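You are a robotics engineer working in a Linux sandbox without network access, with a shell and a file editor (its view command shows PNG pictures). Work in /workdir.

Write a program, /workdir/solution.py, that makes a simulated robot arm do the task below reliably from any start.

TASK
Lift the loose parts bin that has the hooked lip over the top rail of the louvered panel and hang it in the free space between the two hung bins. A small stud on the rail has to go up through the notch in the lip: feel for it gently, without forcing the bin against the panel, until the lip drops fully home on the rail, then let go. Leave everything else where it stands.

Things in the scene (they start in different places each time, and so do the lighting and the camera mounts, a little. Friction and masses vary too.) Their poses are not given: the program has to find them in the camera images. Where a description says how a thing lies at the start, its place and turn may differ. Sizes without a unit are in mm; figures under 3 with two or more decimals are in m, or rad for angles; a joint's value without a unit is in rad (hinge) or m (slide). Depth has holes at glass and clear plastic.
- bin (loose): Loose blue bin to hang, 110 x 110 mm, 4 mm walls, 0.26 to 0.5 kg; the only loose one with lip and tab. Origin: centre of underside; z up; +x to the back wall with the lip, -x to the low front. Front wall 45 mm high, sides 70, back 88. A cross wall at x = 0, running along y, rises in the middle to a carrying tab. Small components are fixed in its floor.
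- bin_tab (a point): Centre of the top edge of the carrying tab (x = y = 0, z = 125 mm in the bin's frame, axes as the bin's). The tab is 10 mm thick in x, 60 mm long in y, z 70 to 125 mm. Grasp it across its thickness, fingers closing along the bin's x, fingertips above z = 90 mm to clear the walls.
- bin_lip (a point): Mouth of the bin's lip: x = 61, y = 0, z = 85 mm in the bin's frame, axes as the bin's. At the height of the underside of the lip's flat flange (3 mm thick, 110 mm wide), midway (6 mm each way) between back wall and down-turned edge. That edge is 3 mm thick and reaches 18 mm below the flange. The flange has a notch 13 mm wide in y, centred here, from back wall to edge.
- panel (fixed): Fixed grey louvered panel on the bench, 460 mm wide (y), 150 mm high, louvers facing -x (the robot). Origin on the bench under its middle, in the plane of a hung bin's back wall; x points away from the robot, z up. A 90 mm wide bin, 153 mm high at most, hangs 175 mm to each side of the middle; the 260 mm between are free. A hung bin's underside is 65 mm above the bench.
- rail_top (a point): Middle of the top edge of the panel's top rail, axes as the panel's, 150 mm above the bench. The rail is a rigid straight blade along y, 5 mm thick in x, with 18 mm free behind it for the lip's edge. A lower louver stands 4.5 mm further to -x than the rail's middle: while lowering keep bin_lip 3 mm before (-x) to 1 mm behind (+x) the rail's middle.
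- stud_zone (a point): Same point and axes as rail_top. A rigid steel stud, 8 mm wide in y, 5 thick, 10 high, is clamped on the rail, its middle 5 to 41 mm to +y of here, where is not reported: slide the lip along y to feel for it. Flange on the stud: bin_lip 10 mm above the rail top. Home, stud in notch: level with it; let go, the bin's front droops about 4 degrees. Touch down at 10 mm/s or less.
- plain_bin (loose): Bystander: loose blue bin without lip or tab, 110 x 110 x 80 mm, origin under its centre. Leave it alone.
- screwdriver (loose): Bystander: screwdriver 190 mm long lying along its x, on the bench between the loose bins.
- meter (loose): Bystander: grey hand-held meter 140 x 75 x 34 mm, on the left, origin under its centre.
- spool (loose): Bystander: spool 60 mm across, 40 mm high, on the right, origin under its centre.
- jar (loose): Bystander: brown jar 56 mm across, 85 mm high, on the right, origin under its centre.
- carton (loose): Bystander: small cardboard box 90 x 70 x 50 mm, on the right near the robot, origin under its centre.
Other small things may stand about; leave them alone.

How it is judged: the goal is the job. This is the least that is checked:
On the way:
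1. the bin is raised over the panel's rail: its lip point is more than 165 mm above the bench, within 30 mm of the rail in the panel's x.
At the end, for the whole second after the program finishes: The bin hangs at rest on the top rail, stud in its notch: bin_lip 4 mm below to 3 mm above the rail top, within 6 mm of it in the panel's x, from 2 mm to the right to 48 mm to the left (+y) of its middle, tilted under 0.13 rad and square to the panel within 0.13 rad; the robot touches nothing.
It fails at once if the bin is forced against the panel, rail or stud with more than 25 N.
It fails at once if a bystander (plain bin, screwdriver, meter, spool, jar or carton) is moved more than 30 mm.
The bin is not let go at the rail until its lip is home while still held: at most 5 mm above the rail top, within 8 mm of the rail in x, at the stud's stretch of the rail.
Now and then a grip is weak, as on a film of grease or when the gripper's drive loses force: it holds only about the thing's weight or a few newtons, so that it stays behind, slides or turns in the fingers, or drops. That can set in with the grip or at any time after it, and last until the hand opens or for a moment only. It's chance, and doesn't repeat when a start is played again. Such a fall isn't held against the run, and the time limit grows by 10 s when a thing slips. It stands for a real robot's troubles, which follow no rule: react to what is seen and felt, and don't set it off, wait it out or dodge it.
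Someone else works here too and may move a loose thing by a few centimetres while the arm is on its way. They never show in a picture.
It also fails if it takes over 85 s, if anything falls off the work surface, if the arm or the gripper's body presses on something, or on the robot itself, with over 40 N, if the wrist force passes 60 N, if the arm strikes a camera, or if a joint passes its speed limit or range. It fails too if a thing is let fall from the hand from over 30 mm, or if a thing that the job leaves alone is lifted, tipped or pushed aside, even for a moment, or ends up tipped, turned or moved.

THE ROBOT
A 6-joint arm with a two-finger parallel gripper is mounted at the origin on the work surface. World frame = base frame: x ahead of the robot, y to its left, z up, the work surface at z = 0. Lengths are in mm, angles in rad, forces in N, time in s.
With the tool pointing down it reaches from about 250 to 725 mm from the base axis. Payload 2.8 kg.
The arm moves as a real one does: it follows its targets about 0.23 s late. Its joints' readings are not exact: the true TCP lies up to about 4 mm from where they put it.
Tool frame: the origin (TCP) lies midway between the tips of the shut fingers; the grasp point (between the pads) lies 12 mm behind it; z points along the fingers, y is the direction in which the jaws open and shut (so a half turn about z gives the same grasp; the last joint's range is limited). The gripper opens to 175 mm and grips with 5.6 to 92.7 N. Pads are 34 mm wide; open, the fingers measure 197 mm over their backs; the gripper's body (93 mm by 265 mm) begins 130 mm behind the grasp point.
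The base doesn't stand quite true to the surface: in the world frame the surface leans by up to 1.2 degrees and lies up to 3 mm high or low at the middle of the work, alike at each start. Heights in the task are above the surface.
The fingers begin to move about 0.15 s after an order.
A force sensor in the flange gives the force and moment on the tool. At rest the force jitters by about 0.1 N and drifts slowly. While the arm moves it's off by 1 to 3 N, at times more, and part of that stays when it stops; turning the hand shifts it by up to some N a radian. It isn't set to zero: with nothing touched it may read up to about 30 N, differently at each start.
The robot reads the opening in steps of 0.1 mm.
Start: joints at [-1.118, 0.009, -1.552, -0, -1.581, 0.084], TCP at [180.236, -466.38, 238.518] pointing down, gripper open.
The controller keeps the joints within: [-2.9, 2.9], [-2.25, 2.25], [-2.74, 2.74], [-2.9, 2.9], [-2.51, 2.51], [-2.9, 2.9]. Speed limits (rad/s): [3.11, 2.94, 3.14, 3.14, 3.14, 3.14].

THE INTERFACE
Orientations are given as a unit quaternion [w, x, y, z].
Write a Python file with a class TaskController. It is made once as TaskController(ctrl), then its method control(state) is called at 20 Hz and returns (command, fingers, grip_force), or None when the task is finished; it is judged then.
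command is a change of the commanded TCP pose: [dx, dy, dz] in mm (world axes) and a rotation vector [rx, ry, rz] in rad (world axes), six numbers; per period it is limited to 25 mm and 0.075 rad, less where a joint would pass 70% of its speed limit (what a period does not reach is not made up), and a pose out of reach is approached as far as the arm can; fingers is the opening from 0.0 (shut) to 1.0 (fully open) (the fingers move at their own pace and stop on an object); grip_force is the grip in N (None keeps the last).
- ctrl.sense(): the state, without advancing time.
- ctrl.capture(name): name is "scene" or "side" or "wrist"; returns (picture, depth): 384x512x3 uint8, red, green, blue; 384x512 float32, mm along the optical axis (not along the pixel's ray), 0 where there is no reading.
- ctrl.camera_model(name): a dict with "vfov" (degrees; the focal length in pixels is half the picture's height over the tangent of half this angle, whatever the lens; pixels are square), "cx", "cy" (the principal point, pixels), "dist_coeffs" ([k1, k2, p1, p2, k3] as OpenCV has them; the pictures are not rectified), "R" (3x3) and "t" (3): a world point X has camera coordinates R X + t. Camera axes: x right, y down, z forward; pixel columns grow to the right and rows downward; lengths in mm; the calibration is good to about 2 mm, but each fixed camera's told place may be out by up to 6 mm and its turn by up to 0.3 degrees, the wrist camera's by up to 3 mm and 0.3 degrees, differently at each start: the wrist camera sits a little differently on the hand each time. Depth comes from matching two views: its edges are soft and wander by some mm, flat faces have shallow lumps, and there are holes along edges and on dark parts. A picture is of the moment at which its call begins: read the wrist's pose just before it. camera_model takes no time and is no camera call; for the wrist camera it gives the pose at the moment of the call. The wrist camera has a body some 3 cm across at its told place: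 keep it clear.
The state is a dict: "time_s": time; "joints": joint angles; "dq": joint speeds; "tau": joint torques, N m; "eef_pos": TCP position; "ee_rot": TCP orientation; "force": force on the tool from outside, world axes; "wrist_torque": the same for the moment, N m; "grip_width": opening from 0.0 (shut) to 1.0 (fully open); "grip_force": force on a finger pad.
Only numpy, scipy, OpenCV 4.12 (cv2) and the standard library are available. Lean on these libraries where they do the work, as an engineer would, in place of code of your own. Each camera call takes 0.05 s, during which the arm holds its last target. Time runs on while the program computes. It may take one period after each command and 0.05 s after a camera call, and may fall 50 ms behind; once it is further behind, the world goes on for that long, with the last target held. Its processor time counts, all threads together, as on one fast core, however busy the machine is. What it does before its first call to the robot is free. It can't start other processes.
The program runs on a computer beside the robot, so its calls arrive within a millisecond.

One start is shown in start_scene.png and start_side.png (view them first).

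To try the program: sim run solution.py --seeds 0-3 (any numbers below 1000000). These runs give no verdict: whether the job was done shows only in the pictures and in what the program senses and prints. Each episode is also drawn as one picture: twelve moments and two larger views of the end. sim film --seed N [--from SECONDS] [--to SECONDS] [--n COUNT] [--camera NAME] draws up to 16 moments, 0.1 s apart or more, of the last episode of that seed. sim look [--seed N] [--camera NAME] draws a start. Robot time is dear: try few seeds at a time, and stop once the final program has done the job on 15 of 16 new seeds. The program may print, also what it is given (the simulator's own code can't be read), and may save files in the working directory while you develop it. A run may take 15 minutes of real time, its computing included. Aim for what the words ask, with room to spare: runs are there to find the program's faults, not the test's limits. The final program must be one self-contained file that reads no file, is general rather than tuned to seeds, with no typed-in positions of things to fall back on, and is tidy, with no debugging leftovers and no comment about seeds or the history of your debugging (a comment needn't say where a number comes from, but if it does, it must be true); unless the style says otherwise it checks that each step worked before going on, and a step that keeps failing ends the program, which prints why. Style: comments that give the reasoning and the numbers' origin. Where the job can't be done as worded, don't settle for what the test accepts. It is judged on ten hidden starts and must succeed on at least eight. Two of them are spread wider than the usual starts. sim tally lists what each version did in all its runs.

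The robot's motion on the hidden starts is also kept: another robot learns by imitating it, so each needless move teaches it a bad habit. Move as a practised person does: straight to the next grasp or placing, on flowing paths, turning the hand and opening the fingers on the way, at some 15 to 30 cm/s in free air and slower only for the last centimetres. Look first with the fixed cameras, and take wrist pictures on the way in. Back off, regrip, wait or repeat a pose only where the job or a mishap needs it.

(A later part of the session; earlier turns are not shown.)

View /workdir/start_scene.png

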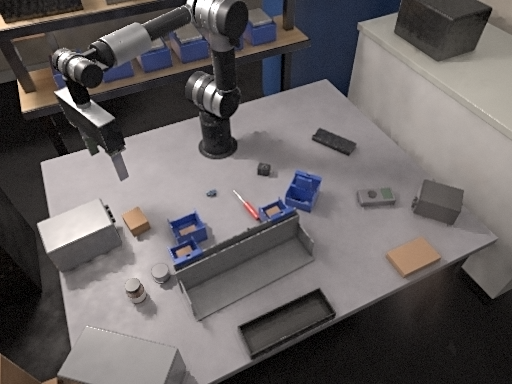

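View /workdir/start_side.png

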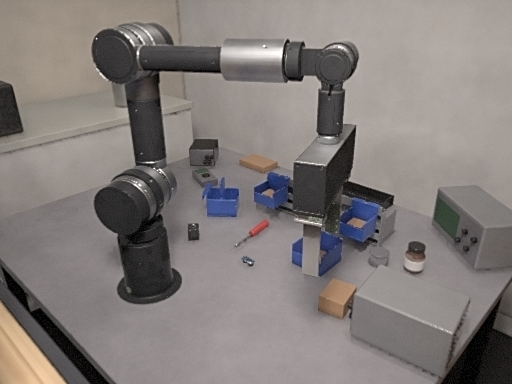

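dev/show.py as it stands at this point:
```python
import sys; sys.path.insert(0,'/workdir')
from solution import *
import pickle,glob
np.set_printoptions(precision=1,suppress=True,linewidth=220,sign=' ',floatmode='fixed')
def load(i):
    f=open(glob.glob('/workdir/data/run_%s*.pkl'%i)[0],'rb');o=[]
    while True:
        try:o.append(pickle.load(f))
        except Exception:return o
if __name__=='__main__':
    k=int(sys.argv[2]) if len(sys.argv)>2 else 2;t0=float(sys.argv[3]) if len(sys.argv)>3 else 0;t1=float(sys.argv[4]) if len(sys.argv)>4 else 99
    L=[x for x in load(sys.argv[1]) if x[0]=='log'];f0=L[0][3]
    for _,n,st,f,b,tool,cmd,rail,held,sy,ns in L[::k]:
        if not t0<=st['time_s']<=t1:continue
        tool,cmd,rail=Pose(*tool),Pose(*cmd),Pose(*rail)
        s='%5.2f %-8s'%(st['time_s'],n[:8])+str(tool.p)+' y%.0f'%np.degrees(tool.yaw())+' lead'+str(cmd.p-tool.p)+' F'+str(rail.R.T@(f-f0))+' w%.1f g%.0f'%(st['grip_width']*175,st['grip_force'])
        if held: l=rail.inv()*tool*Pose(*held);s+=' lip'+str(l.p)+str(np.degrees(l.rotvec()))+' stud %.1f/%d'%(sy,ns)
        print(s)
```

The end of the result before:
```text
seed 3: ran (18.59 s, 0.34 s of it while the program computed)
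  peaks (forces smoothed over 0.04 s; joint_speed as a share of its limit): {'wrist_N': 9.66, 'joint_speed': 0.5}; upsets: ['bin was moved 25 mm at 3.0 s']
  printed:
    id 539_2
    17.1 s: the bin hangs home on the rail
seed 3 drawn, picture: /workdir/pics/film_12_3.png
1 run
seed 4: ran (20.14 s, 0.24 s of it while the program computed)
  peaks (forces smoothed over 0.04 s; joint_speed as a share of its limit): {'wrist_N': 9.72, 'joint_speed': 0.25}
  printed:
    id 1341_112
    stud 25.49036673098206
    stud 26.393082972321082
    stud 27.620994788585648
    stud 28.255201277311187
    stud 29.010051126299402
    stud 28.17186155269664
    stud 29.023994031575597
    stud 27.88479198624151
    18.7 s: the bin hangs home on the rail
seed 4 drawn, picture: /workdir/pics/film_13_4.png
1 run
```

```bash
cd /workdir; python3 dev/show.py 539_ 3 0 10 | cut -c1-190; python3 dev/show.py 539_ 1 10 | cut -c1-15,42-175;  python3 dev/show.py 1341_ 2 9| cut -c1-15,42-175
```

```text
 0.00 pick    [ 184.2 -468.0  239.3] y-69 lead[ 1.0  2.5 -2.3] F[ 0.0  0.0  0.0] w174.9 g0
 0.42 pick    [ 184.2 -468.0  239.8] y-69 lead[ 7.3 18.8 -4.7] F[-0.2 -0.6  0.1] w174.9 g0
 0.57 pick    [ 186.7 -460.4  237.5] y-67 lead[16.8 42.5 -2.5] F[-1.3 -1.6  0.4] w147.6 g0
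 0.72 pick    [ 194.7 -439.4  236.0] y-62 lead[22.9 57.9 -1.0] F[-0.7 -0.3 -0.6] w110.0 g0
 0.88 pick    [ 207.6 -409.4  236.4] y-53 lead[23.9 64.4 -1.4] F[ 0.3  0.3 -0.6] w75.2 g0
 1.02 pick    [ 222.0 -375.2  236.8] y-44 lead[23.6 66.6 -1.8] F[-1.4  0.9 -0.1] w70.2 g0
 1.18 pick    [ 236.2 -339.2  236.8] y-35 lead[23.3 66.9 -1.8] F[-1.0  0.2 -0.4] w70.0 g0
 1.32 pick    [ 250.5 -302.8  236.8] y-26 lead[23.1 66.9 -1.8] F[-1.9  0.1  0.4] w70.0 g0
 1.48 pick    [ 264.8 -266.3  236.7] y-16 lead[22.7 66.9 -1.7] F[-1.0 -0.1 -0.4] w70.0 g0
 1.62 pick    [ 279.2 -229.7  236.6] y-7 lead[22.3 66.6 -1.6] F[-3.1 -0.2  0.3] w70.0 g0
 1.77 pick    [ 293.7 -192.9  236.5] y3 lead[21.9 66.2 -1.5] F[-2.4 -0.4  0.1] w70.0 g0
 1.93 pick    [ 308.0 -155.8  236.4] y12 lead[20.1 66.1 -1.4] F[-2.7 -1.0 -0.8] w70.0 g0
 2.08 pick    [ 321.6 -118.7  236.3] y21 lead[14.5 67.1 -1.3] F[-4.0  0.0  0.1] w70.0 g0
 2.23 pick    [332.4 -81.0 236.1] y29 lead[ 7.5 68.2 -1.1] F[-2.7 -1.1  0.0] w70.0 g0
 2.38 pick    [339.1 -42.5 236.1] y34 lead[ 2.9 68.6 -1.1] F[-3.1 -0.7 -0.0] w70.0 g0
 2.52 pick    [341.7  -3.6 236.3] y37 lead[ 2.5 68.7 -1.3] F[-4.1 -1.2  0.4] w70.0 g0
 2.67 pick    [ 342.1   34.8  235.7] y38 lead[ 4.2 69.2 -0.7] F[-3.2 -0.6 -1.5] w70.0 g0
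 2.83 pick    [ 344.3   73.5  235.9] y39 lead[ 4.1 69.4 -0.9] F[-3.5 -0.5 -0.1] w70.0 g0
 2.98 pick    [ 346.4  112.2  236.1] y39 lead[ 2.8 76.2 -1.1] F[-3.5 -1.6 -0.9] w70.0 g0
 3.17 pick    [ 348.2  159.7  235.9] y39 lead[-2.5 74.0 -8.9] F[-3.8 -0.5 -0.6] w70.0 g0
 3.50 pick    [ 345.8  218.8  230.1] y37 lead[ -5.6  57.4 -20.1] F[-3.7 -2.5 -0.1] w70.0 g0
 3.70 pick    [ 341.7  258.4  218.6] y37 lead[ -5.0  48.4 -34.5] F[-3.2 -0.7  0.2] w70.0 g0
 3.90 pick    [ 337.1  293.0  195.8] y36 lead[ -2.4  31.8 -34.9] F[-3.5 -0.5  0.3] w70.0 g0
 4.10 pick    [ 336.2  317.3  172.6] y36 lead[ -1.4  15.1 -30.6] F[-3.6 -0.2  0.2] w70.0 g0
 4.30 pick    [ 335.4  329.0  151.7] y36 lead[ -1.0   4.1 -29.5] F[-3.1 -0.4  0.4] w70.0 g0
 4.50 pick    [ 334.7  332.0  130.9] y36 lead[ -0.1   0.9 -25.8] F[-4.0 -0.6 -0.0] w70.0 g0
 4.70 pick    [ 334.6  332.5  112.4] y36 lead[  0.0   0.3 -13.9] F[-3.4 -0.3  0.4] w70.0 g0
 4.85 pick    [ 334.5  332.7  103.6] y36 lead[ 0.2  0.1 -5.7] F[-3.7 -0.0 -0.8] w70.0 g0
 5.00 pick    [ 334.5  332.8   99.8] y36 lead[ 0.1 -0.0 -1.9] F[-4.0 -0.4 -0.9] w70.0 g0
 5.15 pick    [ 334.7  332.9   98.8] y36 lead[-0.1 -0.1 -0.9] F[-3.3 -0.6 -0.4] w54.4 g0
 5.30 pick    [ 334.7  332.9   98.4] y36 lead[-0.1 -0.1 -0.6] F[-3.6 -0.6 -0.3] w17.7 g0
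 5.45 carry   [ 334.8  332.8   98.4] y36 lead[-0.2 -0.0  4.5] F[-2.9 -1.1  1.8] w9.9 g60 lip[-265.9  335.1  -63.5][  0.2   0.8 -55.5] stud 10.0/0
 5.60 carry   [ 334.8  332.9   98.4] y36 lead[-0.1 -0.0 27.0] F[-2.3 -0.3 -0.4] w9.9 g60 lip[-265.9  335.2  -63.5][  0.2   0.8 -55.5] stud 10.0/0
 5.75 carry   [ 333.2  330.5  107.0] y36 lead[  1.5   2.3  48.2] F[-3.5 -0.5 -6.3] w9.9 g60 lip[-267.7  332.8  -54.7][ -0.3   0.9 -55.5] stud 10.0/0
 5.95 carry   [ 335.5  332.7  140.8] y36 lead[-0.4 -1.2 40.7] F[-2.7 -0.1 -4.1] w9.9 g60 lip[-265.6  334.9  -21.0][  0.1   0.7 -55.7] stud 10.0/0
 6.10 carry   [ 335.5  332.3  163.5] y36 lead[  4.6 -14.7  30.1] F[-3.1 -0.8 -4.1] w9.9 g60 lip[-265.5  334.6    1.8][  0.0   0.7 -55.5] stud 10.0/0
 6.30 carry   [ 337.9  323.7  186.4] y40 lead[ 14.9 -41.4  11.6] F[-3.8 -0.4 -3.2] w9.9 g60 lip[-260.5  328.1   24.7][  0.1   0.5 -52.1] stud 10.0/0
 6.45 carry   [ 345.8  306.5  195.7] y45 lead[ 20.2 -61.0   2.4] F[-3.8  1.0 -3.4] w9.9 g60 lip[-249.0  314.1   34.1][  0.3   0.4 -47.2] stud 10.0/0
 6.60 carry   [ 357.5  275.1  198.9] y52 lead[ 23.9 -72.3  -0.7] F[-3.7 -0.4 -2.4] w9.9 g60 lip[-232.8  288.1   37.4][  0.3   0.2 -39.5] stud 10.0/0
 6.80 carry   [ 373.8  231.1  200.1] y63 lead[ 20.8 -65.0  -1.9] F[-3.9 -0.7 -4.7] w9.9 g60 lip[-211.3  252.8   38.8][  0.3   0.0 -29.1] stud 10.0/0
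 6.95 carry   [ 386.8  196.1  200.3] y71 lead[ 21.1 -66.7  -2.1] F[-4.0 -0.7 -4.9] w9.9 g60 lip[-195.6  225.2   39.1][  0.2  -0.1 -20.9] stud 10.0/0
 7.15 carry   [ 403.7  149.2  200.4] y80 lead[ 19.6 -62.6  -2.1] F[-2.5 -1.8 -5.5] w9.9 g60 lip[-177.0  187.6   39.4][  0.1  -0.2 -11.2] stud 10.0/0
 7.30 carry   [ 414.6  115.7  200.0] y86 lead[ 21.9 -65.8  -1.7] F[-3.8 -2.0 -5.1] w9.9 g60 lip[-166.2  159.2   38.9][ 0.0 -0.2 -6.1] stud 10.0/0
 7.50 carry   [ 430.7   67.2  200.4] y90 lead[ 20.1 -56.6  -2.1] F[-1.7 -3.9 -3.8] w9.9 g60 lip[-151.0  114.7   39.3][-0.1 -0.2 -1.8] stud 10.0/0
 7.70 carry   [ 444.4   26.2  200.4] y91 lead[ 24.9 -46.7  -2.1] F[-3.3 -4.2 -4.2] w9.9 g60 lip[-138.4   74.8   39.0][-0.2  0.0 -0.3] stud 10.0/0
 7.90 carry   [461.3  -7.7 200.9] y92 lead[ 35.8 -25.4  -2.2] F[-4.2 -4.0 -2.6] w9.9 g60 lip[-113.0   36.9   39.1][-0.1  0.1 -0.1] stud 11.5/1
 8.10 carry   [485.5 -27.1 201.2] y92 lead[36.2 -5.1 -2.6] F[-2.7 -3.5 -3.9] w9.9 g60 lip[-89.5  16.8  39.5][-0.1  0.1 -0.0] stud 11.5/2
 8.30 carry   [510.7 -31.2 201.1] y92 lead[31.5  0.0 -2.2] F[-3.4 -2.5 -2.8] w9.9 g60 lip[-64.1  12.1  39.2][-0.2  0.0  0.1] stud 11.7/3
 8.50 carry   [533.9 -31.0 201.1] y92 lead[25.1  0.9 -2.3] F[-2.9 -3.2 -3.8] w9.9 g60 lip[-40.6  12.2  39.4][-0.1 -0.1  0.4] stud 12.8/4
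 8.70 carry   [552.9 -30.0 200.3] y92 lead[18.0  0.6 -1.3] F[-3.3 -2.5 -3.9] w9.9 g60 lip[-22.2  12.3  38.4][ 0.0 -0.1 -0.2] stud 12.4/5
 8.90 carry   [566.3 -29.6 199.4] y92 lead[ 7.7  0.3 -0.3] F[-3.2 -2.8 -4.5] w9.9 g60 lip[-8.8 12.3 37.3][ 0.1  0.0 -0.1] stud 12.4/5
 9.10 seat    [572.2 -29.4 199.2] y92 lead[ 1.9  0.0 -1.4] F[-3.2 -2.3 -4.2] w9.9 g60 lip[-2.9 12.4 37.2][ 0.0 -0.0 -0.1] stud 12.4/5
 9.25 seat    [573.4 -29.4 199.2] y92 lead[ 0.7 -0.0 -6.0] F[-4.1 -2.5 -3.7] w9.9 g60 lip[-1.7 12.5 37.2][ 0.0 -0.0 -0.0] stud 12.4/5
 9.40 seat    [573.5 -29.4 198.0] y92 lead[ 0.6 -0.0 -9.2] F[-4.4 -2.7 -3.3] w9.9 g60 lip[-1.6 12.5 35.9][ 0.0  0.0 -0.0] stud 12.4/5
 9.60 seat    [574.0 -29.3 191.8] y92 lead[ 0.1 -0.1 -8.3] F[-3.9 -2.8 -3.8] w9.9 g60 lip[-1.1 12.7 29.8][ 0.1 -0.0  0.1] stud 12.4/5
 9.75 seat    [574.0 -29.3 187.4] y92 lead[ 0.1 -0.1 -8.1] F[-3.0 -2.6 -3.3] w9.9 g60 lip[-1.1 12.7 25.3][ 0.1 -0.0  0.1] stud 12.4/5
 9.90 seat    [574.0 -29.3 182.8] y92 lead[ 0.1 -0.2 -6.2] F[-3.5 -2.8 -3.5] w9.9 g60 lip[-1.1 12.7 20.8][ 0.1  0.0  0.1] stud 12.4/5
10.00 seat    [d[ 0.2 -0.2 -4.9] F[-3.7 -2.6 -4.2] w9.9 g60 lip[-1.2 12.6 18.1][ 0.0  0.1 -0.0] stud 12.4/5
10.10 seat    [d[ 0.1 -0.2 -3.3] F[-3.0 -2.3 -4.1] w9.9 g60 lip[-1.1 12.6 16.2][ 0.0  0.1 -0.1] stud 12.4/5
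10.15 seat    [d[ 0.1 -0.2 -2.9] F[-3.5 -2.6 -4.1] w9.9 g60 lip[-1.1 12.6 15.5][ 0.0  0.1 -0.1] stud 12.4/5
10.20 seat    [d[ 0.1 -0.2 -2.6] F[-3.7 -2.8 -3.6] w9.9 g60 lip[-1.1 12.6 14.9][ 0.0  0.0 -0.1] stud 12.4/5
10.25 seat    [d[ 0.0 -0.2 -2.4] F[-3.7 -2.7 -4.2] w9.9 g60 lip[-1.0 12.6 14.4][ 0.0  0.0 -0.1] stud 12.4/5
10.30 seat    [d[ 0.0 -0.2 -2.1] F[-3.7 -3.0 -3.7] w9.9 g60 lip[-1.0 12.6 13.9][ 0.0  0.0 -0.1] stud 12.4/5
10.35 seat    [d[-0.0 -0.2 -1.9] F[-3.7 -2.7 -4.0] w9.9 g60 lip[-1.0 12.6 13.5][ 0.0  0.0 -0.1] stud 12.4/5
10.40 seat    [d[-0.0 -0.1 -1.7] F[-3.7 -2.7 -4.1] w9.9 g60 lip[-1.0 12.5 13.2][ 0.0 -0.0 -0.1] stud 12.4/5
10.45 seat    [d[ 0.0 -0.0 -1.6] F[-3.7 -2.7 -4.0] w9.9 g60 lip[-1.0 12.4 12.9][ 0.0 -0.0 -0.0] stud 12.4/5
10.50 seat    [d[-0.1 -0.0 -1.7] F[-3.8 -2.5 -3.3] w9.9 g60 lip[-0.9 12.4 12.6][-0.1  0.0 -0.1] stud 12.4/5
10.60 seat    [d[-0.1  0.0 -1.4] F[-3.6 -2.3 -3.8] w9.9 g60 lip[-0.9 12.3 12.1][-0.1  0.0 -0.1] stud 12.4/5
10.65 seat    [d[-0.0  0.1 -1.3] F[-4.0 -2.3 -4.3] w9.9 g60 lip[-1.0 12.3 11.9][-0.1  0.0 -0.0] stud 12.4/5
10.70 seat    [d[-0.0  0.2 -1.3] F[-3.5 -2.6 -3.8] w9.9 g60 lip[-1.0 12.2 11.7][-0.1  0.0 -0.0] stud 12.4/5
10.75 seat    [d[-0.0  0.3 -1.3] F[-3.5 -2.6 -4.2] w9.9 g60 lip[-1.0 12.1 11.5][-0.1  0.0 -0.0] stud 12.4/5
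10.80 seat    [d[ 0.0  0.5 -1.3] F[-3.7 -2.3 -3.8] w9.9 g60 lip[-1.0 11.9 11.2][-0.1  0.0 -0.0] stud 12.4/5
10.85 seat    [d[ 0.0  0.7 -1.3] F[-3.3 -2.6 -4.2] w9.9 g60 lip[-1.0 11.8 11.0][-0.1  0.0 -0.0] stud 12.4/5
10.90 seat    [d[ 0.0  0.8 -1.3] F[-3.6 -2.9 -4.2] w9.9 g60 lip[-1.0 11.7 10.8][-0.1  0.0 -0.0] stud 12.4/5
10.95 seat    [d[-0.0  0.8 -1.3] F[-3.8 -2.3 -4.1] w9.9 g60 lip[-1.0 11.6 10.7][-0.1  0.0 -0.0] stud 12.4/5
11.00 seat    [d[ 0.0  0.7 -1.4] F[-3.2 -2.5 -3.9] w9.9 g60 lip[-1.1 11.6 10.5][-0.1 -0.0 -0.1] stud 12.4/5
11.10 seat    [d[ 0.0  0.4 -1.3] F[-3.4 -2.6 -3.8] w9.9 g60 lip[-1.0 11.9 10.1][-0.0 -0.0 -0.1] stud 12.4/5
11.15 seat    [d[ 0.0  0.4 -1.3] F[-3.3 -2.8 -3.7] w9.9 g60 lip[-1.0 12.0 10.0][-0.0 -0.0 -0.1] stud 12.4/5
11.20 seat    [d[ 0.0  0.3 -1.4] F[-3.5 -2.3 -3.6] w9.9 g60 lip[-1.0 12.0  9.9][-0.0 -0.0 -0.1] stud 12.4/5
11.25 seat    [d[-0.0  0.3 -1.5] F[-3.9 -2.4 -3.8] w9.9 g60 lip[-1.0 12.1  9.7][ 0.0 -0.0 -0.1] stud 12.4/5
11.30 seat    [d[-0.0  0.2 -1.6] F[-4.1 -2.9 -2.3] w9.9 g60 lip[-1.0 12.1  9.6][ 0.0 -0.0 -0.1] stud 12.4/5
11.35 seat    [d[-0.1  0.2 -1.9] F[-4.4 -2.5 -1.0] w9.9 g60 lip[-0.9 12.2  9.5][ 0.0 -0.0 -0.0] stud 12.4/5
11.40 seat    [d[-0.2  0.6 -0.3] F[-4.3 -2.6 -0.1] w9.9 g60 lip[-0.8 12.2  9.4][ 0.0 -0.0 -0.0] stud 12.4/5
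11.45 seat    [d[-0.2  0.9 -0.2] F[-5.0 -2.2  1.4] w9.9 g60 lip[-0.8 12.2  9.3][ 0.0 -0.1 -0.0] stud 12.4/5
11.50 seat    [d[-0.3  1.5 -0.1] F[-5.3 -2.4  2.2] w9.9 g60 lip[-0.7 12.2  9.3][ 0.0 -0.2 -0.0] stud 12.4/5
11.60 seat    [d[-0.3  1.8 -0.1] F[-5.2 -3.1  2.1] w9.9 g60 lip[-0.7 12.2  9.4][ 0.0 -0.2 -0.0] stud 12.4/5
11.65 seat    [d[-0.3  2.2 -0.1] F[-5.3 -2.6  2.4] w9.9 g60 lip[-0.7 12.2  9.3][ 0.0 -0.2 -0.0] stud 12.4/5
11.70 seat    [d[-0.3  2.5 -0.0] F[-5.5 -2.8  4.0] w9.9 g60 lip[-0.7 12.2  9.3][ 0.0 -0.2 -0.0] stud 12.4/5
11.75 seat    [d[-0.3  2.9  0.2] F[-6.2 -2.4  6.5] w9.9 g60 lip[-0.8 12.2  9.1][ 0.0 -0.2 -0.0] stud 12.4/5
11.80 seat    [d[-0.3  3.2  0.4] F[-6.5 -1.6  8.8] w9.9 g60 lip[-0.8 12.2  8.9][ 0.0 -0.2 -0.1] stud 12.4/5
11.85 seat    [d[-0.3  3.6  0.5] F[-7.2 -1.5  9.3] w9.9 g60 lip[-0.8 12.1  8.8][ 0.0 -0.1 -0.1] stud 12.4/5
11.90 seat    [d[-0.5  3.9  0.5] F[-6.1 -2.6  8.3] w9.9 g60 lip[-0.6 12.1  8.9][ 0.0 -0.2 -0.1] stud 12.4/5
11.95 seat    [d[-0.5  4.1  0.6] F[-6.2 -4.1  7.9] w9.9 g60 lip[-0.6 12.2  8.9][ 0.0 -0.2 -0.2] stud 12.4/5
12.00 seat    [d[-0.6  4.5  0.6] F[-4.5 -4.9  7.6] w9.9 g60 lip[-0.4 12.4  9.0][ 0.1 -0.2 -0.1] stud 12.4/5
12.10 seat    [d[-0.8  4.3  0.6] F[-4.4 -5.4  7.1] w9.9 g60 lip[-0.3 12.8  9.1][ 0.1 -0.2 -0.1] stud 12.4/5
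12.15 seat    [d[-0.9  4.4  0.6] F[-4.1 -5.4  6.9] w9.9 g60 lip[-0.2 13.1  9.1][ 0.1 -0.2 -0.1] stud 12.4/5
12.20 seat    [d[-0.9  4.3  0.6] F[-4.5 -5.4  6.5] w9.9 g60 lip[-0.2 13.5  9.2][ 0.1 -0.2 -0.1] stud 12.4/5
12.25 seat    [d[-1.0  4.1  0.6] F[-3.8 -5.4  6.5] w9.9 g60 lip[-0.1 14.0  9.2][ 0.1 -0.2 -0.2] stud 12.4/5
12.30 seat    [d[-1.0  3.3  0.7] F[-4.1 -5.2  6.5] w9.9 g60 lip[-0.0 14.5  9.2][ 0.1 -0.2 -0.2] stud 12.4/5
12.35 seat    [d[-1.0  2.4  0.7] F[-3.7 -5.1  6.5] w9.9 g60 lip[-0.0 14.9  9.2][ 0.1 -0.2 -0.2] stud 12.4/5
12.40 seat    [d[-1.0  1.6  0.7] F[-3.8 -5.4  6.9] w9.9 g60 lip[  0.0  15.4   9.2][ 0.1 -0.2 -0.2] stud 12.4/5
12.45 seat    [d[-1.1  1.0  0.8] F[-4.0 -5.5  6.7] w9.9 g60 lip[  0.1  15.6   9.2][ 0.1 -0.2 -0.2] stud 12.4/5
12.50 seat    [d[-1.0  0.3  0.8] F[-4.2 -5.3  6.6] w9.9 g60 lip[  0.0  15.6   9.4][ 0.1 -0.3 -0.3] stud 12.4/5
12.60 seat    [d[-1.1  0.0  0.8] F[-4.6 -5.3  6.4] w9.9 g60 lip[  0.1  15.6   9.4][ 0.1 -0.3 -0.3] stud 12.4/5
12.65 seat    [d[-1.0 -0.3  0.8] F[-4.2 -5.4  5.3] w9.9 g60 lip[  0.1  15.6   9.5][ 0.1 -0.3 -0.3] stud 12.4/5
12.70 seat    [d[-1.0 -0.7  0.8] F[-4.4 -5.4  5.3] w9.9 g60 lip[  0.1  15.6   9.5][ 0.1 -0.3 -0.3] stud 12.4/5
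12.75 seat    [d[-1.0 -1.1  0.8] F[-4.3 -5.5  5.6] w9.9 g60 lip[  0.0  15.7   9.4][ 0.1 -0.3 -0.3] stud 12.4/5
12.80 seat    [d[-1.0 -1.4  0.8] F[-4.2 -5.0  5.6] w9.9 g60 lip[  0.1  15.7   9.4][ 0.1 -0.3 -0.2] stud 12.4/5
12.85 seat    [d[-1.0 -1.7  0.9] F[-4.3 -5.4  5.5] w9.9 g60 lip[  0.1  15.7   9.4][ 0.1 -0.3 -0.2] stud 12.4/5
12.90 seat    [d[-1.0 -2.1  0.8] F[-4.4 -5.1  5.6] w9.9 g60 lip[  0.1  15.8   9.5][ 0.1 -0.2 -0.1] stud 12.4/5
12.95 seat    [d[-1.0 -2.4  0.9] F[-4.3 -4.7  5.2] w9.9 g60 lip[  0.1  15.8   9.4][ 0.1 -0.2 -0.1] stud 12.4/5
13.00 seat    [d[-1.0 -2.8  0.9] F[-4.4 -3.2  5.3] w9.9 g60 lip[  0.1  15.8   9.4][ 0.2 -0.2  0.0] stud 12.4/5
13.10 seat    [d[-1.0 -2.9  0.9] F[-4.4 -0.9  5.2] w9.9 g60 lip[  0.1  15.7   9.4][ 0.2 -0.2  0.1] stud 12.4/5
13.15 seat    [d[-1.0 -3.1  0.9] F[-4.0 -0.7  4.7] w9.9 g60 lip[  0.2  15.5   9.5][ 0.2 -0.2  0.1] stud 12.4/5
13.20 seat    [d[-1.0 -3.2  1.0] F[-3.9 -0.5  4.8] w9.9 g60 lip[  0.2  15.2   9.5][ 0.2 -0.2  0.1] stud 12.4/5
13.25 seat    [d[-1.0 -3.3  1.0] F[-3.6 -0.7  4.4] w9.9 g60 lip[  0.2  15.0   9.5][ 0.2 -0.2  0.1] stud 12.4/5
13.30 seat    [d[-1.0 -3.3  0.9] F[-3.0 -0.9  3.4] w9.9 g60 lip[  0.1  14.6   9.5][ 0.2 -0.2  0.1] stud 12.4/5
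13.35 seat    [d[-0.8 -3.2  0.9] F[-2.7 -1.5  2.8] w9.9 g60 lip[-0.1 14.1  9.6][ 0.2 -0.2  0.0] stud 12.4/5
13.40 seat    [d[-0.5 -3.1  0.8] F[-2.9 -1.4  1.9] w9.9 g60 lip[-0.4 13.7  9.6][ 0.2 -0.1  0.0] stud 12.4/5
13.45 seat    [d[-0.2 -3.0  0.7] F[-3.1 -1.2  1.2] w9.9 g60 lip[-0.7 13.2  9.6][ 0.2 -0.1  0.0] stud 12.4/5
13.50 seat    [d[ 0.0 -3.0  0.6] F[-2.9 -1.2  0.5] w9.9 g60 lip[-0.9 12.9  9.6][ 0.1  0.0  0.1] stud 12.4/5
13.60 seat    [d[ 0.3 -2.5  0.5] F[-3.3 -1.4 -0.8] w9.9 g60 lip[-1.2 12.0  9.7][ 0.1  0.1  0.1] stud 12.4/5
13.65 seat    [d[ 0.4 -2.4  0.5] F[-2.8 -1.2 -1.2] w9.9 g60 lip[-1.3 11.5  9.7][ 0.0  0.1  0.0] stud 12.4/5
13.70 seat    [d[ 0.4 -2.2  0.5] F[-3.3 -1.5 -1.3] w9.9 g60 lip[-1.4 11.0  9.7][ 0.0  0.1  0.0] stud 12.4/5
13.75 seat    [d[ 0.5 -2.1  0.4] F[-3.5 -1.9 -1.3] w9.9 g60 lip[-1.4 10.5  9.7][ 0.0  0.1  0.0] stud 12.4/5
13.80 seat    [d[ 0.5 -2.0  0.4] F[-3.9 -2.0 -2.1] w9.9 g60 lip[-1.5 10.0  9.7][ 0.0  0.1  0.0] stud 12.4/5
13.85 seat    [d[ 0.6 -1.5  0.2] F[-3.1 -2.7 -4.0] w9.9 g60 lip[-1.5  9.5  9.7][ 0.0  0.1  0.0] stud 12.4/5
13.90 seat    [d[ 0.6 -1.0  0.0] F[-3.6 -2.3 -4.0] w9.9 g60 lip[-1.6  9.0  9.7][ 0.0  0.1 -0.0] stud 12.4/5
13.95 seat    [d[ 0.7 -0.6 -0.1] F[-3.4 -2.0 -3.9] w9.9 g60 lip[-1.7  8.6  9.6][ 0.0  0.1 -0.0] stud 12.4/5
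14.00 seat    [d[ 0.7 -0.4 -0.5] F[-3.9 -2.1 -3.9] w9.9 g60 lip[-1.7  8.3  9.6][-0.0  0.2 -0.1] stud 12.4/5
14.10 seat    [d[ 0.7 -0.1 -0.6] F[-3.8 -2.0 -3.9] w9.9 g60 lip[-1.8  8.0  9.6][-0.0  0.2 -0.1] stud 12.4/5
14.15 seat    [d[ 0.7 -0.0 -0.8] F[-3.5 -2.1 -4.2] w9.9 g60 lip[-1.8  7.9  9.6][-0.0  0.2 -0.1] stud 12.4/5
14.20 seat    [d[ 0.8  0.1 -1.0] F[-3.6 -1.8 -4.5] w9.9 g60 lip[-1.8  7.9  9.5][-0.0  0.2 -0.1] stud 12.4/5
14.25 seat    [d[ 0.7  0.2 -1.2] F[-3.5 -1.8 -4.3] w9.9 g60 lip[-1.8  7.7  9.5][-0.0  0.2 -0.0] stud 12.4/5
14.30 seat    [d[ 0.8  0.3 -1.4] F[-3.4 -2.3 -4.2] w9.9 g60 lip[-1.8  7.6  9.6][-0.0  0.2 -0.0] stud 12.4/5
14.35 seat    [d[ 0.8  0.4 -1.7] F[-3.7 -2.6 -4.2] w9.9 g60 lip[-1.8  7.6  9.6][-0.0  0.2 -0.0] stud 12.4/5
< truncated lines 137-138 >
...stud 12.4/5
14.50 seat    [d[-0.4  0.6 -3.0] F[-3.4 -2.2 -4.0] w9.9 g60 lip[-0.6  7.4  9.6][-0.0  0.0 -0.0] stud 12.4/5
14.60 seat    [d[-0.4  0.6 -2.8] F[-4.1 -2.4 -4.2] w9.9 g60 lip[-0.6  7.4  8.9][-0.0  0.0 -0.0] stud 12.4/5
14.65 seat    [d[-0.3  0.6 -2.8] F[-3.8 -2.6 -4.2] w9.9 g60 lip[-0.8  7.4  8.5][-0.0  0.0 -0.0] stud 12.4/5
14.70 seat    [d[-0.2  0.6 -2.7] F[-4.0 -2.1 -4.0] w9.9 g60 lip[-0.9  7.4  8.0][-0.0  0.0 -0.0] stud 12.4/5
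14.75 seat    [d[-0.1  0.6 -2.7] F[-3.8 -1.9 -4.3] w9.9 g60 lip[-1.0  7.4  7.5][-0.0  0.0 -0.0] stud 12.4/5
14.80 seat    [d[-0.0  0.5 -2.7] F[-3.7 -2.5 -4.0] w9.9 g60 lip[-1.0  7.4  7.0][-0.0  0.0 -0.0] stud 12.4/5
14.85 seat    [d[-0.0  0.5 -2.7] F[-4.1 -2.5 -3.9] w9.9 g60 lip[-1.0  7.4  6.6][-0.0  0.0 -0.0] stud 12.4/5
14.90 seat    [d[-0.0  0.5 -2.7] F[-4.1 -2.7 -4.2] w9.9 g60 lip[-1.0  7.4  6.2][-0.0  0.0 -0.0] stud 12.4/5
14.95 seat    [d[-0.0  0.6 -2.8] F[-3.7 -2.3 -4.0] w9.9 g60 lip[-1.0  7.4  5.8][-0.0 -0.0 -0.0] stud 12.4/5
15.00 seat    [d[ 0.1  0.6 -3.1] F[-3.9 -2.3 -4.1] w9.9 g60 lip[-1.1  7.3  5.4][-0.1 -0.0 -0.1] stud 12.4/5
15.10 seat    [d[ 0.0  0.6 -2.6] F[-3.9 -2.9 -3.7] w9.9 g60 lip[-1.0  7.3  4.7][-0.1 -0.0 -0.1] stud 12.4/5
15.15 seat    [d[ 0.0  0.5 -2.6] F[-3.5 -2.3 -3.7] w9.9 g60 lip[-1.1  7.4  4.4][-0.0 -0.0 -0.1] stud 12.4/5
15.20 seat    [d[-0.0  0.3 -2.5] F[-3.5 -2.9 -4.0] w9.9 g60 lip[-1.0  7.6  4.1][-0.0 -0.1 -0.1] stud 12.4/5
15.25 seat    [d[-0.1  0.2 -2.4] F[-3.8 -2.4 -3.8] w9.9 g60 lip[-0.9  7.7  3.9][-0.0 -0.1 -0.0] stud 12.4/5
15.30 seat    [d[-0.1  0.1 -2.4] F[-3.7 -2.8 -3.5] w9.9 g60 lip[-0.9  7.8  3.6][-0.0 -0.1 -0.0] stud 12.4/5
15.35 seat    [d[-0.2  0.0 -2.3] F[-3.6 -2.6 -4.0] w9.9 g60 lip[-0.8  7.9  3.3][ 0.0 -0.1 -0.0] stud 12.4/5
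15.40 seat    [d[-0.1  0.0 -2.1] F[-3.7 -2.6 -3.9] w9.9 g60 lip[-0.8  8.0  2.9][ 0.0 -0.1 -0.0] stud 12.4/5
15.45 seat    [d[-0.1 -0.0 -1.9] F[-3.9 -2.7 -3.8] w9.9 g60 lip[-0.9  8.0  2.5][ 0.0 -0.0  0.0] stud 12.4/5
15.50 seat    [d[-0.1 -0.1 -1.8] F[-3.3 -2.4 -3.9] w9.9 g60 lip[-0.9  8.2  2.0][ 0.1  0.0  0.1] stud 12.4/5
15.60 seat    [d[-0.0 -0.1 -1.4] F[-3.4 -2.1 -4.3] w9.9 g60 lip[-1.0  8.3  1.4][ 0.1  0.1  0.1] stud 12.4/5
15.65 seat    [d[-0.1 -0.1 -1.4] F[-3.0 -2.5 -3.8] w9.9 g60 lip[-1.0  8.3  1.2][ 0.1  0.1  0.1] stud 12.4/5
15.70 seat    [d[-0.0 -0.1 -1.3] F[-3.0 -2.7 -3.7] w9.9 g60 lip[-1.0  8.3  1.0][ 0.1  0.1  0.1] stud 12.4/5
15.75 seat    [d[-0.0 -0.1 -1.2] F[-3.1 -2.8 -3.8] w9.9 g60 lip[-1.0  8.3  0.6][ 0.1  0.1  0.1] stud 12.4/5
15.80 seat    [d[ 0.1 -0.1 -1.0] F[-3.2 -2.8 -3.8] w9.9 g60 lip[-1.1  8.3  0.2][ 0.1  0.1  0.1] stud 12.4/5
15.85 seat    [d[ 0.1 -0.2 -0.9] F[-3.4 -2.6 -3.7] w9.9 g60 lip[-1.1  8.2 -0.0][ 0.1  0.1  0.1] stud 12.4/5
15.90 seat    [d[ 0.2 -0.1 -0.9] F[-4.4 -2.6 -1.5] w9.9 g60 lip[-1.2  8.2 -0.3][ 0.1  0.1  0.0] stud 12.4/5
15.95 release [d[ 0.0  0.0  0.0] F[-4.2 -2.6  0.2] w9.9 g60 lip[-1.1  8.4 -0.3][ 0.1  0.0  0.1] stud 12.4/5
16.05 release [d[-0.2  0.0  0.1] F[-4.6 -2.8  2.3] w9.9 g60 lip[-0.9  8.3 -0.4][ 0.1 -0.0  0.0] stud 12.4/5
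16.10 release [d[-0.2 -0.0  0.2] F[-4.7 -2.4  3.5] w9.9 g60 lip[-0.8  8.3 -0.4][ 0.1 -0.0  0.0] stud 12.4/5
16.15 release [d[-0.2  0.0  0.2] F[-4.6 -2.4  3.9] w9.9 g60 lip[-0.9  8.3 -0.5][ 0.1 -0.0  0.0] stud 12.4/5
16.20 release [d[-0.1  0.0  0.4] F[-4.1 -2.6 -0.8] w15.3 g0 lip[-1.0  8.3 -0.7][ 0.1 -0.0  0.0] stud 12.4/5
16.25 relocate[d[ 0.1  0.0  2.0] F[-3.8 -2.7  0.3] w25.5 g0 lip[-1.1  8.3 -0.9][ 0.1  0.0 -0.0] stud 12.4/5
16.30 relocate[d[ 0.1  0.0  5.5] F[-2.9 -2.9  0.4] w34.6 g0 lip[-1.2  8.3 -0.9][ 0.1  0.0 -0.0] stud 12.4/5
16.35 relocate[d[  0.0   0.0  11.1] F[-3.1 -2.5  0.1] w38.2 g0 lip[-1.1  8.3 -0.9][ 0.1  0.0 -0.0] stud 12.4/5
16.40 relocate[d[  0.1   0.0  18.6] F[-3.6 -3.0  0.2] w39.3 g0 lip[-1.2  8.3 -0.9][ 0.1  0.0 -0.0] stud 12.4/5
16.45 relocate[d[  0.1   0.0  27.4] F[-2.8 -2.6 -1.0] w39.8 g0 lip[-1.1  8.2 -0.8][ 0.1  0.0 -0.0] stud 12.4/5
16.50 relocate[d[  0.6   0.0  34.9] F[-3.8 -2.7 -1.9] w39.9 g0 lip[-1.7  8.3  0.7][ 0.1  0.1 -0.0] stud 12.4/5
16.55 relocate[d[  1.1   0.1  39.3] F[-3.5 -2.7 -2.5] w39.9 g0 lip[-2.2  8.2  4.4][ 0.1  0.2 -0.0] stud 12.4/5
16.60 relocate[d[  1.0   0.1  40.6] F[-4.3 -1.9 -2.1] w40.1 g0 lip[-2.1  8.2 10.2][ 0.1  0.2 -0.0] stud 12.4/5
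16.65 relocate[d[  0.4   0.2  39.2] F[-4.0 -2.8 -0.8] w40.1 g0 lip[-1.5  8.1 17.7][ 0.1  0.1 -0.0] stud 12.4/5
16.70 relocate[d[-0.1  0.3 36.0] F[-3.6 -3.3  0.3] w40.1 g0 lip[-1.0  8.0 25.9][ 0.1  0.0 -0.0] stud 12.4/5
16.75 relocate[d[-0.6  0.5 31.8] F[-3.1 -3.1 -0.5] w40.1 g0 lip[-0.5  7.8 34.1][ 0.0 -0.1 -0.0] stud 12.4/5
16.80 relocate[d[-0.8  0.6 27.1] F[-2.9 -2.2 -1.0] w40.1 g0 lip[-0.2  7.6 41.7][ 0.0 -0.1 -0.0] stud 12.4/5
16.85 relocate[d[-0.9  0.7 22.4] F[-3.2 -2.4 -0.6] w40.1 g0 lip[-0.2  7.5 48.5][ 0.0 -0.2 -0.0] stud 12.4/5
16.90 relocate[d[-0.9  0.8 17.9] F[-3.5 -2.0 -0.0] w40.1 g0 lip[-0.2  7.4 54.3][ 0.0 -0.1 -0.0] stud 12.4/5
16.95 relocate[d[-0.7  0.8 13.7] F[-3.8 -1.9  0.5] w40.1 g0 lip[-0.3  7.4 59.1][ 0.0 -0.1 -0.1] stud 12.4/5
17.00 relocate[d[-0.6  0.8 10.0] F[-3.4 -2.5  0.3] w40.1 g0 lip[-0.5  7.4 63.0][ 0.0 -0.1 -0.1] stud 12.4/5
17.05 relocate[d[-0.4  0.9  7.0] F[-3.4 -2.3  0.4] w40.1 g0 lip[-0.6  7.3 66.0][ 0.0 -0.1 -0.1] stud 12.4/5
17.10         [d[-0.3  0.8  4.8] F[-3.2 -2.5 -0.1] w40.1 g0 lip[-0.8  7.4 68.2][ 0.0 -0.1 -0.0] stud 12.4/5
 9.08 carry   [ lead[ 0.1 -0.7 -0.1] F[-1.2  2.6 -3.6] w9.9 g60 lip[-46.2   6.8  37.1][-0.1 -0.0  0.1] stud 6.0/0
 9.23 carry   [ lead[ 0.1 -0.6 -0.1] F[-1.0  2.5 -3.5] w9.9 g60 lip[-46.2   6.8  37.1][-0.1 -0.0  0.2] stud 6.0/0
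 9.38 carry   [ lead[-0.0 -0.1 -0.2] F[-1.5  2.5 -3.5] w9.9 g60 lip[-46.0   6.0  37.1][ 0.0  0.1 -0.1] stud 6.0/0
 9.48 carry   [ lead[ 2.7 -0.2 -0.2] F[-1.2  2.1 -3.6] w9.9 g60 lip[-46.0   5.7  37.2][ 0.1 -0.0  0.0] stud 6.0/0
 9.63 carry   [ lead[12.1 -1.4 -0.2] F[-1.7  2.7 -3.9] w9.9 g60 lip[-46.0   5.7  37.2][ 0.1 -0.0  0.0] stud 6.0/0
 9.78 carry   [ lead[19.9 -3.1 -1.1] F[-1.6  2.2 -3.1] w9.9 g60 lip[-41.4   6.4  38.1][ 0.0 -0.0  0.0] stud 6.0/0
 9.88 carry   [ lead[24.7 -3.6 -0.9] F[-2.7  2.0 -3.1] w9.9 g60 lip[-35.0   6.4  37.8][ 0.1  0.0  0.2] stud 6.0/0
10.03 carry   [ lead[18.3 -2.3 -0.1] F[-1.7  2.2 -4.4] w9.9 g60 lip[-22.8   6.1  37.0][ 0.1  0.1  0.1] stud 6.0/0
10.18 carry   [ lead[10.5 -1.3  0.2] F[-0.9  2.8 -3.3] w9.9 g60 lip[-12.0   6.0  36.7][ 0.1  0.1 -0.0] stud 6.0/0
10.28 carry   [ lead[ 6.0 -0.8  0.4] F[-1.0  2.2 -3.8] w9.9 g60 lip[-7.1  6.0 36.6][-0.0  0.0  0.0] stud 6.0/0
10.43 seat    [ lead[ 2.1 -0.3 -1.1] F[-1.8  2.4 -3.8] w9.9 g60 lip[-3.1  6.0 36.9][-0.1 -0.0  0.0] stud 6.0/0
10.53 seat    [ lead[ 1.0 -0.1 -4.5] F[-1.8  2.2 -3.3] w9.9 g60 lip[-2.0  6.0 37.2][-0.1 -0.0  0.0] stud 6.0/0
10.63 seat    [ lead[ 0.7  0.2 -7.0] F[-1.9  2.3 -4.2] w9.9 g60 lip[-1.7  5.7 36.7][-0.1  0.0  0.0] stud 6.0/0
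10.73 seat    [ lead[ 0.6  0.4 -9.2] F[-1.4  2.0 -3.1] w9.9 g60 lip[-1.6  5.5 35.9][-0.1  0.0  0.0] stud 6.0/0
10.88 seat    [ lead[ 0.0  0.4 -8.7] F[-1.7  2.4 -3.5] w9.9 g60 lip[-1.0  5.4 31.8][-0.0 -0.1 -0.2] stud 6.0/0
10.98 seat    [ lead[ 0.3  0.4 -8.5] F[-0.9  2.8 -3.5] w9.9 g60 lip[-1.2  5.3 28.5][-0.0 -0.1 -0.2] stud 6.0/0
11.08 seat    [ lead[ 0.1  0.4 -8.2] F[-1.2  2.8 -2.9] w9.9 g60 lip[-1.0  5.5 25.5][-0.0 -0.0 -0.1] stud 6.0/0
11.18 seat    [ lead[ 0.0  0.3 -7.0] F[-0.8  2.1 -3.5] w9.9 g60 lip[-1.0  5.6 22.3][-0.1 -0.0 -0.0] stud 6.0/0
11.28 seat    [ lead[ 0.1  0.4 -5.7] F[-1.4  2.3 -3.4] w9.9 g60 lip[-1.1  5.6 19.4][-0.2 -0.1  0.1] stud 6.0/0
11.43 seat    [ lead[ 0.1  0.4 -3.5] F[-1.3  2.6 -3.6] w9.9 g60 lip[-1.1  5.6 16.4][-0.2 -0.1  0.1] stud 6.0/0
11.53 seat    [ lead[-0.0  0.6 -2.8] F[-1.3  2.6 -3.7] w9.9 g60 lip[-0.9  5.4 15.1][-0.2 -0.1  0.1] stud 6.0/0
11.63 seat    [ lead[-0.1  0.5 -2.1] F[-1.3  2.5 -3.8] w9.9 g60 lip[-0.9  5.6 14.0][-0.1 -0.0  0.1] stud 6.0/0
11.73 seat    [ lead[-0.0  0.4 -1.7] F[-0.7  2.7 -3.5] w9.9 g60 lip[-0.9  5.7 13.1][-0.1 -0.0  0.0] stud 6.0/0
11.88 seat    [ lead[-0.2  0.6 -0.3] F[-2.1  2.3  1.3] w9.9 g60 lip[-0.7  5.8 12.7][-0.0 -0.0  0.0] stud 6.0/0
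11.98 seat    [ lead[-0.2  1.3 -0.2] F[-2.4  2.0  3.3] w9.9 g60 lip[-0.7  5.8 12.6][-0.0 -0.1  0.0] stud 6.0/0
12.08 seat    [ lead[-0.1  2.0 -0.1] F[-2.3  2.2  3.2] w9.9 g60 lip[-0.6  5.8 12.6][-0.0 -0.1  0.0] stud 6.0/0
12.18 seat    [ lead[ 0.0  2.7  0.0] F[-3.3  2.8  6.3] w9.9 g60 lip[-0.7  5.8 12.5][-0.0 -0.0 -0.0] stud 6.0/0
12.28 seat    [ lead[ 0.1  3.5  0.3] F[-4.4  3.3  9.0] w9.9 g60 lip[-0.6  5.9 12.5][ 0.1 -0.2 -0.0] stud 6.0/0
12.43 seat    [ lead[ 0.1  3.9  0.5] F[-3.9  0.9  8.8] w9.9 g60 lip[-0.5  6.0 12.4][ 0.1 -0.2 -0.1] stud 6.0/0
12.53 seat    [ lead[-0.5  4.1  0.5] F[-3.1  0.2  8.1] w9.9 g60 lip[  0.1   6.5  12.5][ 0.1 -0.2 -0.2] stud 6.0/0
12.63 seat    [ lead[-0.8  4.1  0.6] F[-2.7 -0.5  8.7] w9.9 g60 lip[  0.4   7.2  12.5][ 0.1 -0.2 -0.2] stud 6.0/0
12.73 seat    [ lead[-0.9  4.2  0.6] F[-2.3 -0.4  7.9] w9.9 g60 lip[  0.5   7.8  12.6][ 0.1 -0.2 -0.3] stud 6.0/0
12.88 seat    [ lead[-1.0  3.9  0.7] F[-1.9 -0.0  7.0] w9.9 g60 lip[  0.6   9.1  12.7][ 0.1 -0.2 -0.3] stud 6.0/0
12.98 seat    [ lead[-1.0  4.1  0.8] F[-1.6  0.1  6.8] w9.9 g60 lip[  0.6   9.6  12.7][ 0.1 -0.2 -0.3] stud 6.0/0
13.08 seat    [ lead[-1.0  4.1  0.8] F[-1.9  0.3  6.1] w9.9 g60 lip[  0.7  10.3  12.7][ 0.1 -0.2 -0.3] stud 6.0/0
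13.18 seat    [ lead[-1.1  4.2  0.8] F[-1.2 -0.0  5.9] w9.9 g60 lip[  0.7  10.9  12.7][ 0.1 -0.2 -0.3] stud 6.0/0
13.28 seat    [ lead[-1.1  4.3  0.9] F[-1.5  0.6  6.0] w9.9 g60 lip[  0.7  11.6  12.8][ 0.0 -0.2 -0.4] stud 6.0/0
13.43 seat    [ lead[-1.1  4.0  0.9] F[-1.2  1.0  4.8] w9.9 g60 lip[  0.7  12.7  12.8][ 0.0 -0.2 -0.4] stud 6.0/0
13.53 seat    [ lead[-0.9  4.0  0.9] F[-0.6  0.7  3.1] w9.9 g60 lip[  0.5  13.4  12.8][ 0.0 -0.2 -0.3] stud 6.0/0
13.63 seat    [ lead[-0.3  3.4  0.7] F[-0.5  1.2  2.4] w9.9 g60 lip[-0.2 14.8 12.9][ 0.0 -0.1 -0.2] stud 6.0/0
13.73 seat    [ lead[ 0.1  2.6  0.6] F[-0.7  1.3  1.1] w9.9 g60 lip[-0.7 16.3 13.0][-0.0 -0.0 -0.1] stud 6.0/0
13.88 seat    [ lead[ 0.4  1.8  0.4] F[-0.8  1.7  0.0] w9.9 g60 lip[-1.1 18.0 13.0][-0.1  0.1 -0.0] stud 6.0/0
13.98 seat    [ lead[ 0.6  1.8  0.4] F[-0.9  1.6 -0.5] w9.9 g60 lip[-1.3 18.7 13.0][-0.1  0.1 -0.0] stud 6.0/0
14.08 seat    [ lead[ 0.7  1.9  0.3] F[-0.4  1.8 -1.0] w9.9 g60 lip[-1.4 19.3 13.0][-0.1  0.1 -0.0] stud 6.0/0
14.18 seat    [ lead[ 0.9  2.0  0.3] F[-1.0  1.6 -1.1] w9.9 g60 lip[-1.6 19.9 13.0][-0.1  0.1 -0.0] stud 6.0/0
14.28 seat    [ lead[ 0.7  1.8 -0.5] F[-0.8  1.9 -3.2] w9.9 g60 lip[-1.5 20.5 13.1][ 0.0  0.3  0.1] stud 6.0/0
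14.43 seat    [ lead[ 0.6  0.8 -1.4] F[-0.7  2.2 -3.5] w9.9 g60 lip[-1.5 21.5 13.4][ 0.0  0.3  0.1] stud 6.0/0
14.53 seat    [ lead[ 0.6  0.1 -1.8] F[-1.2  2.1 -3.1] w9.9 g60 lip[-1.6 22.1 13.4][ 0.0  0.3  0.0] stud 6.0/0
14.63 seat    [ lead[-0.2 -0.6 -1.6] F[-1.6  2.3 -1.2] w9.9 g60 lip[-0.9 23.0 12.9][ 0.1  0.2  0.0] stud 6.0/0
14.73 seat    [ lead[-0.1 -0.0 -0.1] F[-3.6  2.2  6.8] w9.9 g60 lip[-0.9 23.0 12.4][ 0.1  0.1  0.0] stud 6.0/0
14.88 seat    [ lead[ 0.0  0.8 -0.1] F[-2.6  1.3  4.7] w9.9 g60 lip[-0.8 22.8 12.6][ 0.1  0.1 -0.1] stud 6.0/0
14.98 seat    [ lead[ 0.1  1.5 -0.1] F[-1.8  0.7  3.8] w9.9 g60 lip[-0.8 22.9 12.6][ 0.1  0.1 -0.1] stud 6.0/0
15.08 seat    [ lead[-0.1  1.8 -0.0] F[-1.2  0.2  3.4] w9.9 g60 lip[-0.5 23.3 12.6][ 0.0  0.0 -0.1] stud 6.0/0
15.18 seat    [ lead[-0.0  1.8 -0.0] F[-1.0  0.5  2.0] w9.9 g60 lip[-0.6 24.1 12.7][ 0.0  0.0 -0.0] stud 6.0/0
15.28 seat    [ lead[ 0.2  1.9 -0.0] F[-0.4  0.9  1.4] w9.9 g60 lip[-0.9 24.9 12.6][-0.2 -0.1  0.1] stud 6.0/0
15.43 seat    [ lead[ 0.4  1.6 -0.0] F[-0.9  1.4 -2.5] w9.9 g60 lip[-1.2 25.9 12.6][-0.2 -0.1  0.1] stud 6.0/0
15.53 seat    [ lead[ 0.5  1.3 -0.5] F[-1.3  2.2 -4.2] w9.9 g60 lip[-1.3 26.2 12.5][-0.2 -0.1  0.1] stud 6.0/0
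15.63 seat    [ lead[ 0.5  1.3 -0.9] F[-1.1  2.4 -3.6] w9.9 g60 lip[-1.3 26.2 12.5][-0.2 -0.1  0.1] stud 6.0/0
15.73 seat    [ lead[ 0.3  1.2 -1.4] F[-0.9  1.9 -3.8] w9.9 g60 lip[-1.1 26.2 12.6][-0.2 -0.1  0.0] stud 6.0/0
15.88 seat    [ lead[ 0.4  0.7 -1.4] F[-1.1  1.5 -3.2] w9.9 g60 lip[-1.3 26.7 12.0][-0.0  0.1  0.0] stud 6.0/0
15.98 seat    [ lead[ 0.4  0.6 -1.4] F[-0.9  1.8 -3.6] w9.9 g60 lip[-1.4 26.8 11.6][-0.0  0.1 -0.0] stud 6.0/0
16.08 seat    [ lead[ 0.5  0.3 -1.8] F[-1.5  2.2 -3.3] w9.9 g60 lip[-1.4 27.1 11.6][-0.0  0.1 -0.0] stud 6.0/0
16.18 seat    [ lead[-0.2 -0.1 -2.2] F[-1.5  2.4 -3.5] w9.9 g60 lip[-0.8 27.6 11.7][ 0.0 -0.0 -0.0] stud 6.0/0
16.28 seat    [ lead[-0.7 -0.3 -2.6] F[-1.2  2.2 -3.5] w9.9 g60 lip[-0.3 27.9 11.7][ 0.1 -0.1 -0.0] stud 6.0/0
16.43 seat    [ lead[-0.4 -0.3 -2.1] F[-1.5  2.1 -3.5] w9.9 g60 lip[-0.6 27.8 10.7][ 0.1 -0.1 -0.0] stud 6.0/0
16.53 seat    [ lead[-0.1 -0.3 -1.7] F[-1.2  2.1 -3.6] w9.9 g60 lip[-0.9 27.8  9.9][ 0.0 -0.0 -0.0] stud 6.0/0
16.63 seat    [ lead[-0.0 -0.3 -1.7] F[-0.8  2.5 -3.5] w9.9 g60 lip[-1.0 27.8  9.2][ 0.0  0.0 -0.0] stud 6.0/0
16.73 seat    [ lead[ 0.0 -0.3 -2.1] F[-1.3  2.5 -3.5] w9.9 g60 lip[-1.1 27.8  8.7][ 0.0  0.0 -0.0] stud 6.0/0
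16.88 seat    [ lead[ 0.2 -0.3 -2.3] F[-1.5  2.6 -3.3] w9.9 g60 lip[-1.2 27.7  7.7][-0.0  0.0 -0.1] stud 6.0/0
16.98 seat    [ lead[ 0.2 -0.3 -2.5] F[-1.1  2.1 -3.1] w9.9 g60 lip[-1.2 27.7  7.0][-0.0  0.0 -0.1] stud 6.0/0
17.08 seat    [ lead[ 0.1 -0.3 -2.6] F[-1.1  2.6 -3.4] w9.9 g60 lip[-1.2 27.7  6.2][-0.0  0.0 -0.0] stud 6.0/0
17.18 seat    [ lead[ 0.1 -0.3 -2.6] F[-1.5  2.7 -3.4] w9.9 g60 lip[-1.2 27.8  5.4][-0.0  0.0 -0.0] stud 6.0/0
17.28 seat    [ lead[ 0.1 -0.3 -2.6] F[-1.1  2.7 -2.9] w9.9 g60 lip[-1.1 27.9  4.4][-0.1  0.0  0.1] stud 6.0/0
17.43 seat    [ lead[ 0.1 -0.3 -1.8] F[-1.7  2.2 -2.9] w9.9 g60 lip[-1.1 27.9  3.2][-0.1  0.0  0.1] stud 6.0/0
17.53 release [ lead[ 0.0  0.0  0.0] F[-2.1  2.3  2.5] w9.9 g60 lip[-1.0 27.9  2.9][ 0.1 -0.1  0.1] stud 6.0/0
17.68 release [ lead[-0.3 -0.0  0.4] F[-3.0  1.9  7.2] w9.9 g60 lip[-0.7 28.0  2.6][ 0.1 -0.1  0.1] stud 6.0/0
17.78 release [ lead[-0.2 -0.0  0.5] F[-0.8  3.0 -0.3] w15.3 g0 lip[-0.8 28.0  2.5][ 0.1 -0.1  0.1] stud 6.0/0
17.88 relocate[ lead[-0.2  0.0  5.5] F[-1.1  2.6  0.0] w34.6 g0 lip[-0.8 27.9  2.5][ 0.1 -0.1  0.1] stud 6.0/0
17.98 relocate[ lead[-0.2 -0.0 18.5] F[-0.7  2.6  0.3] w39.3 g0 lip[-0.8 27.9  2.5][ 0.1 -0.1  0.1] stud 6.0/0
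18.08 relocate[ lead[  0.7   0.2  34.4] F[-0.6  2.3 -1.1] w39.9 g0 lip[-1.7 27.6  4.4][ 0.1  0.1  0.1] stud 6.0/0
18.18 relocate[ lead[  0.9   0.3  41.4] F[-1.3  1.7 -1.7] w40.1 g0 lip[-1.9 27.4 12.8][ 0.0  0.2  0.1] stud 6.0/0
18.28 relocate[ lead[  0.1   0.2  37.6] F[-1.1  2.6 -2.1] w40.1 g0 lip[-1.0 27.5 28.0][ 0.1  0.1  0.0] stud 6.0/0
18.38 relocate[ lead[-0.8  0.2 28.3] F[-1.3  2.2 -0.2] w40.1 g0 lip[-0.2 27.7 44.5][ 0.1 -0.1  0.0] stud 6.0/0
18.48 relocate[ lead[-0.9  0.2 18.6] F[-0.9  2.8 -0.0] w40.1 g0 lip[-0.0 27.7 57.7][ 0.2 -0.2 -0.0] stud 6.0/0
18.58 relocate[ lead[-0.7  0.1 10.4] F[-1.4  2.3 -0.0] w40.1 g0 lip[-0.3 27.7 66.8][ 0.2 -0.1 -0.0] stud 6.0/0
18.68         [ lead[-0.4  0.1  4.9] F[-1.6  2.6 -0.1] w40.1 g0 lip[-0.6 27.7 72.5][ 0.2 -0.1 -0.0] stud 6.0/0
```

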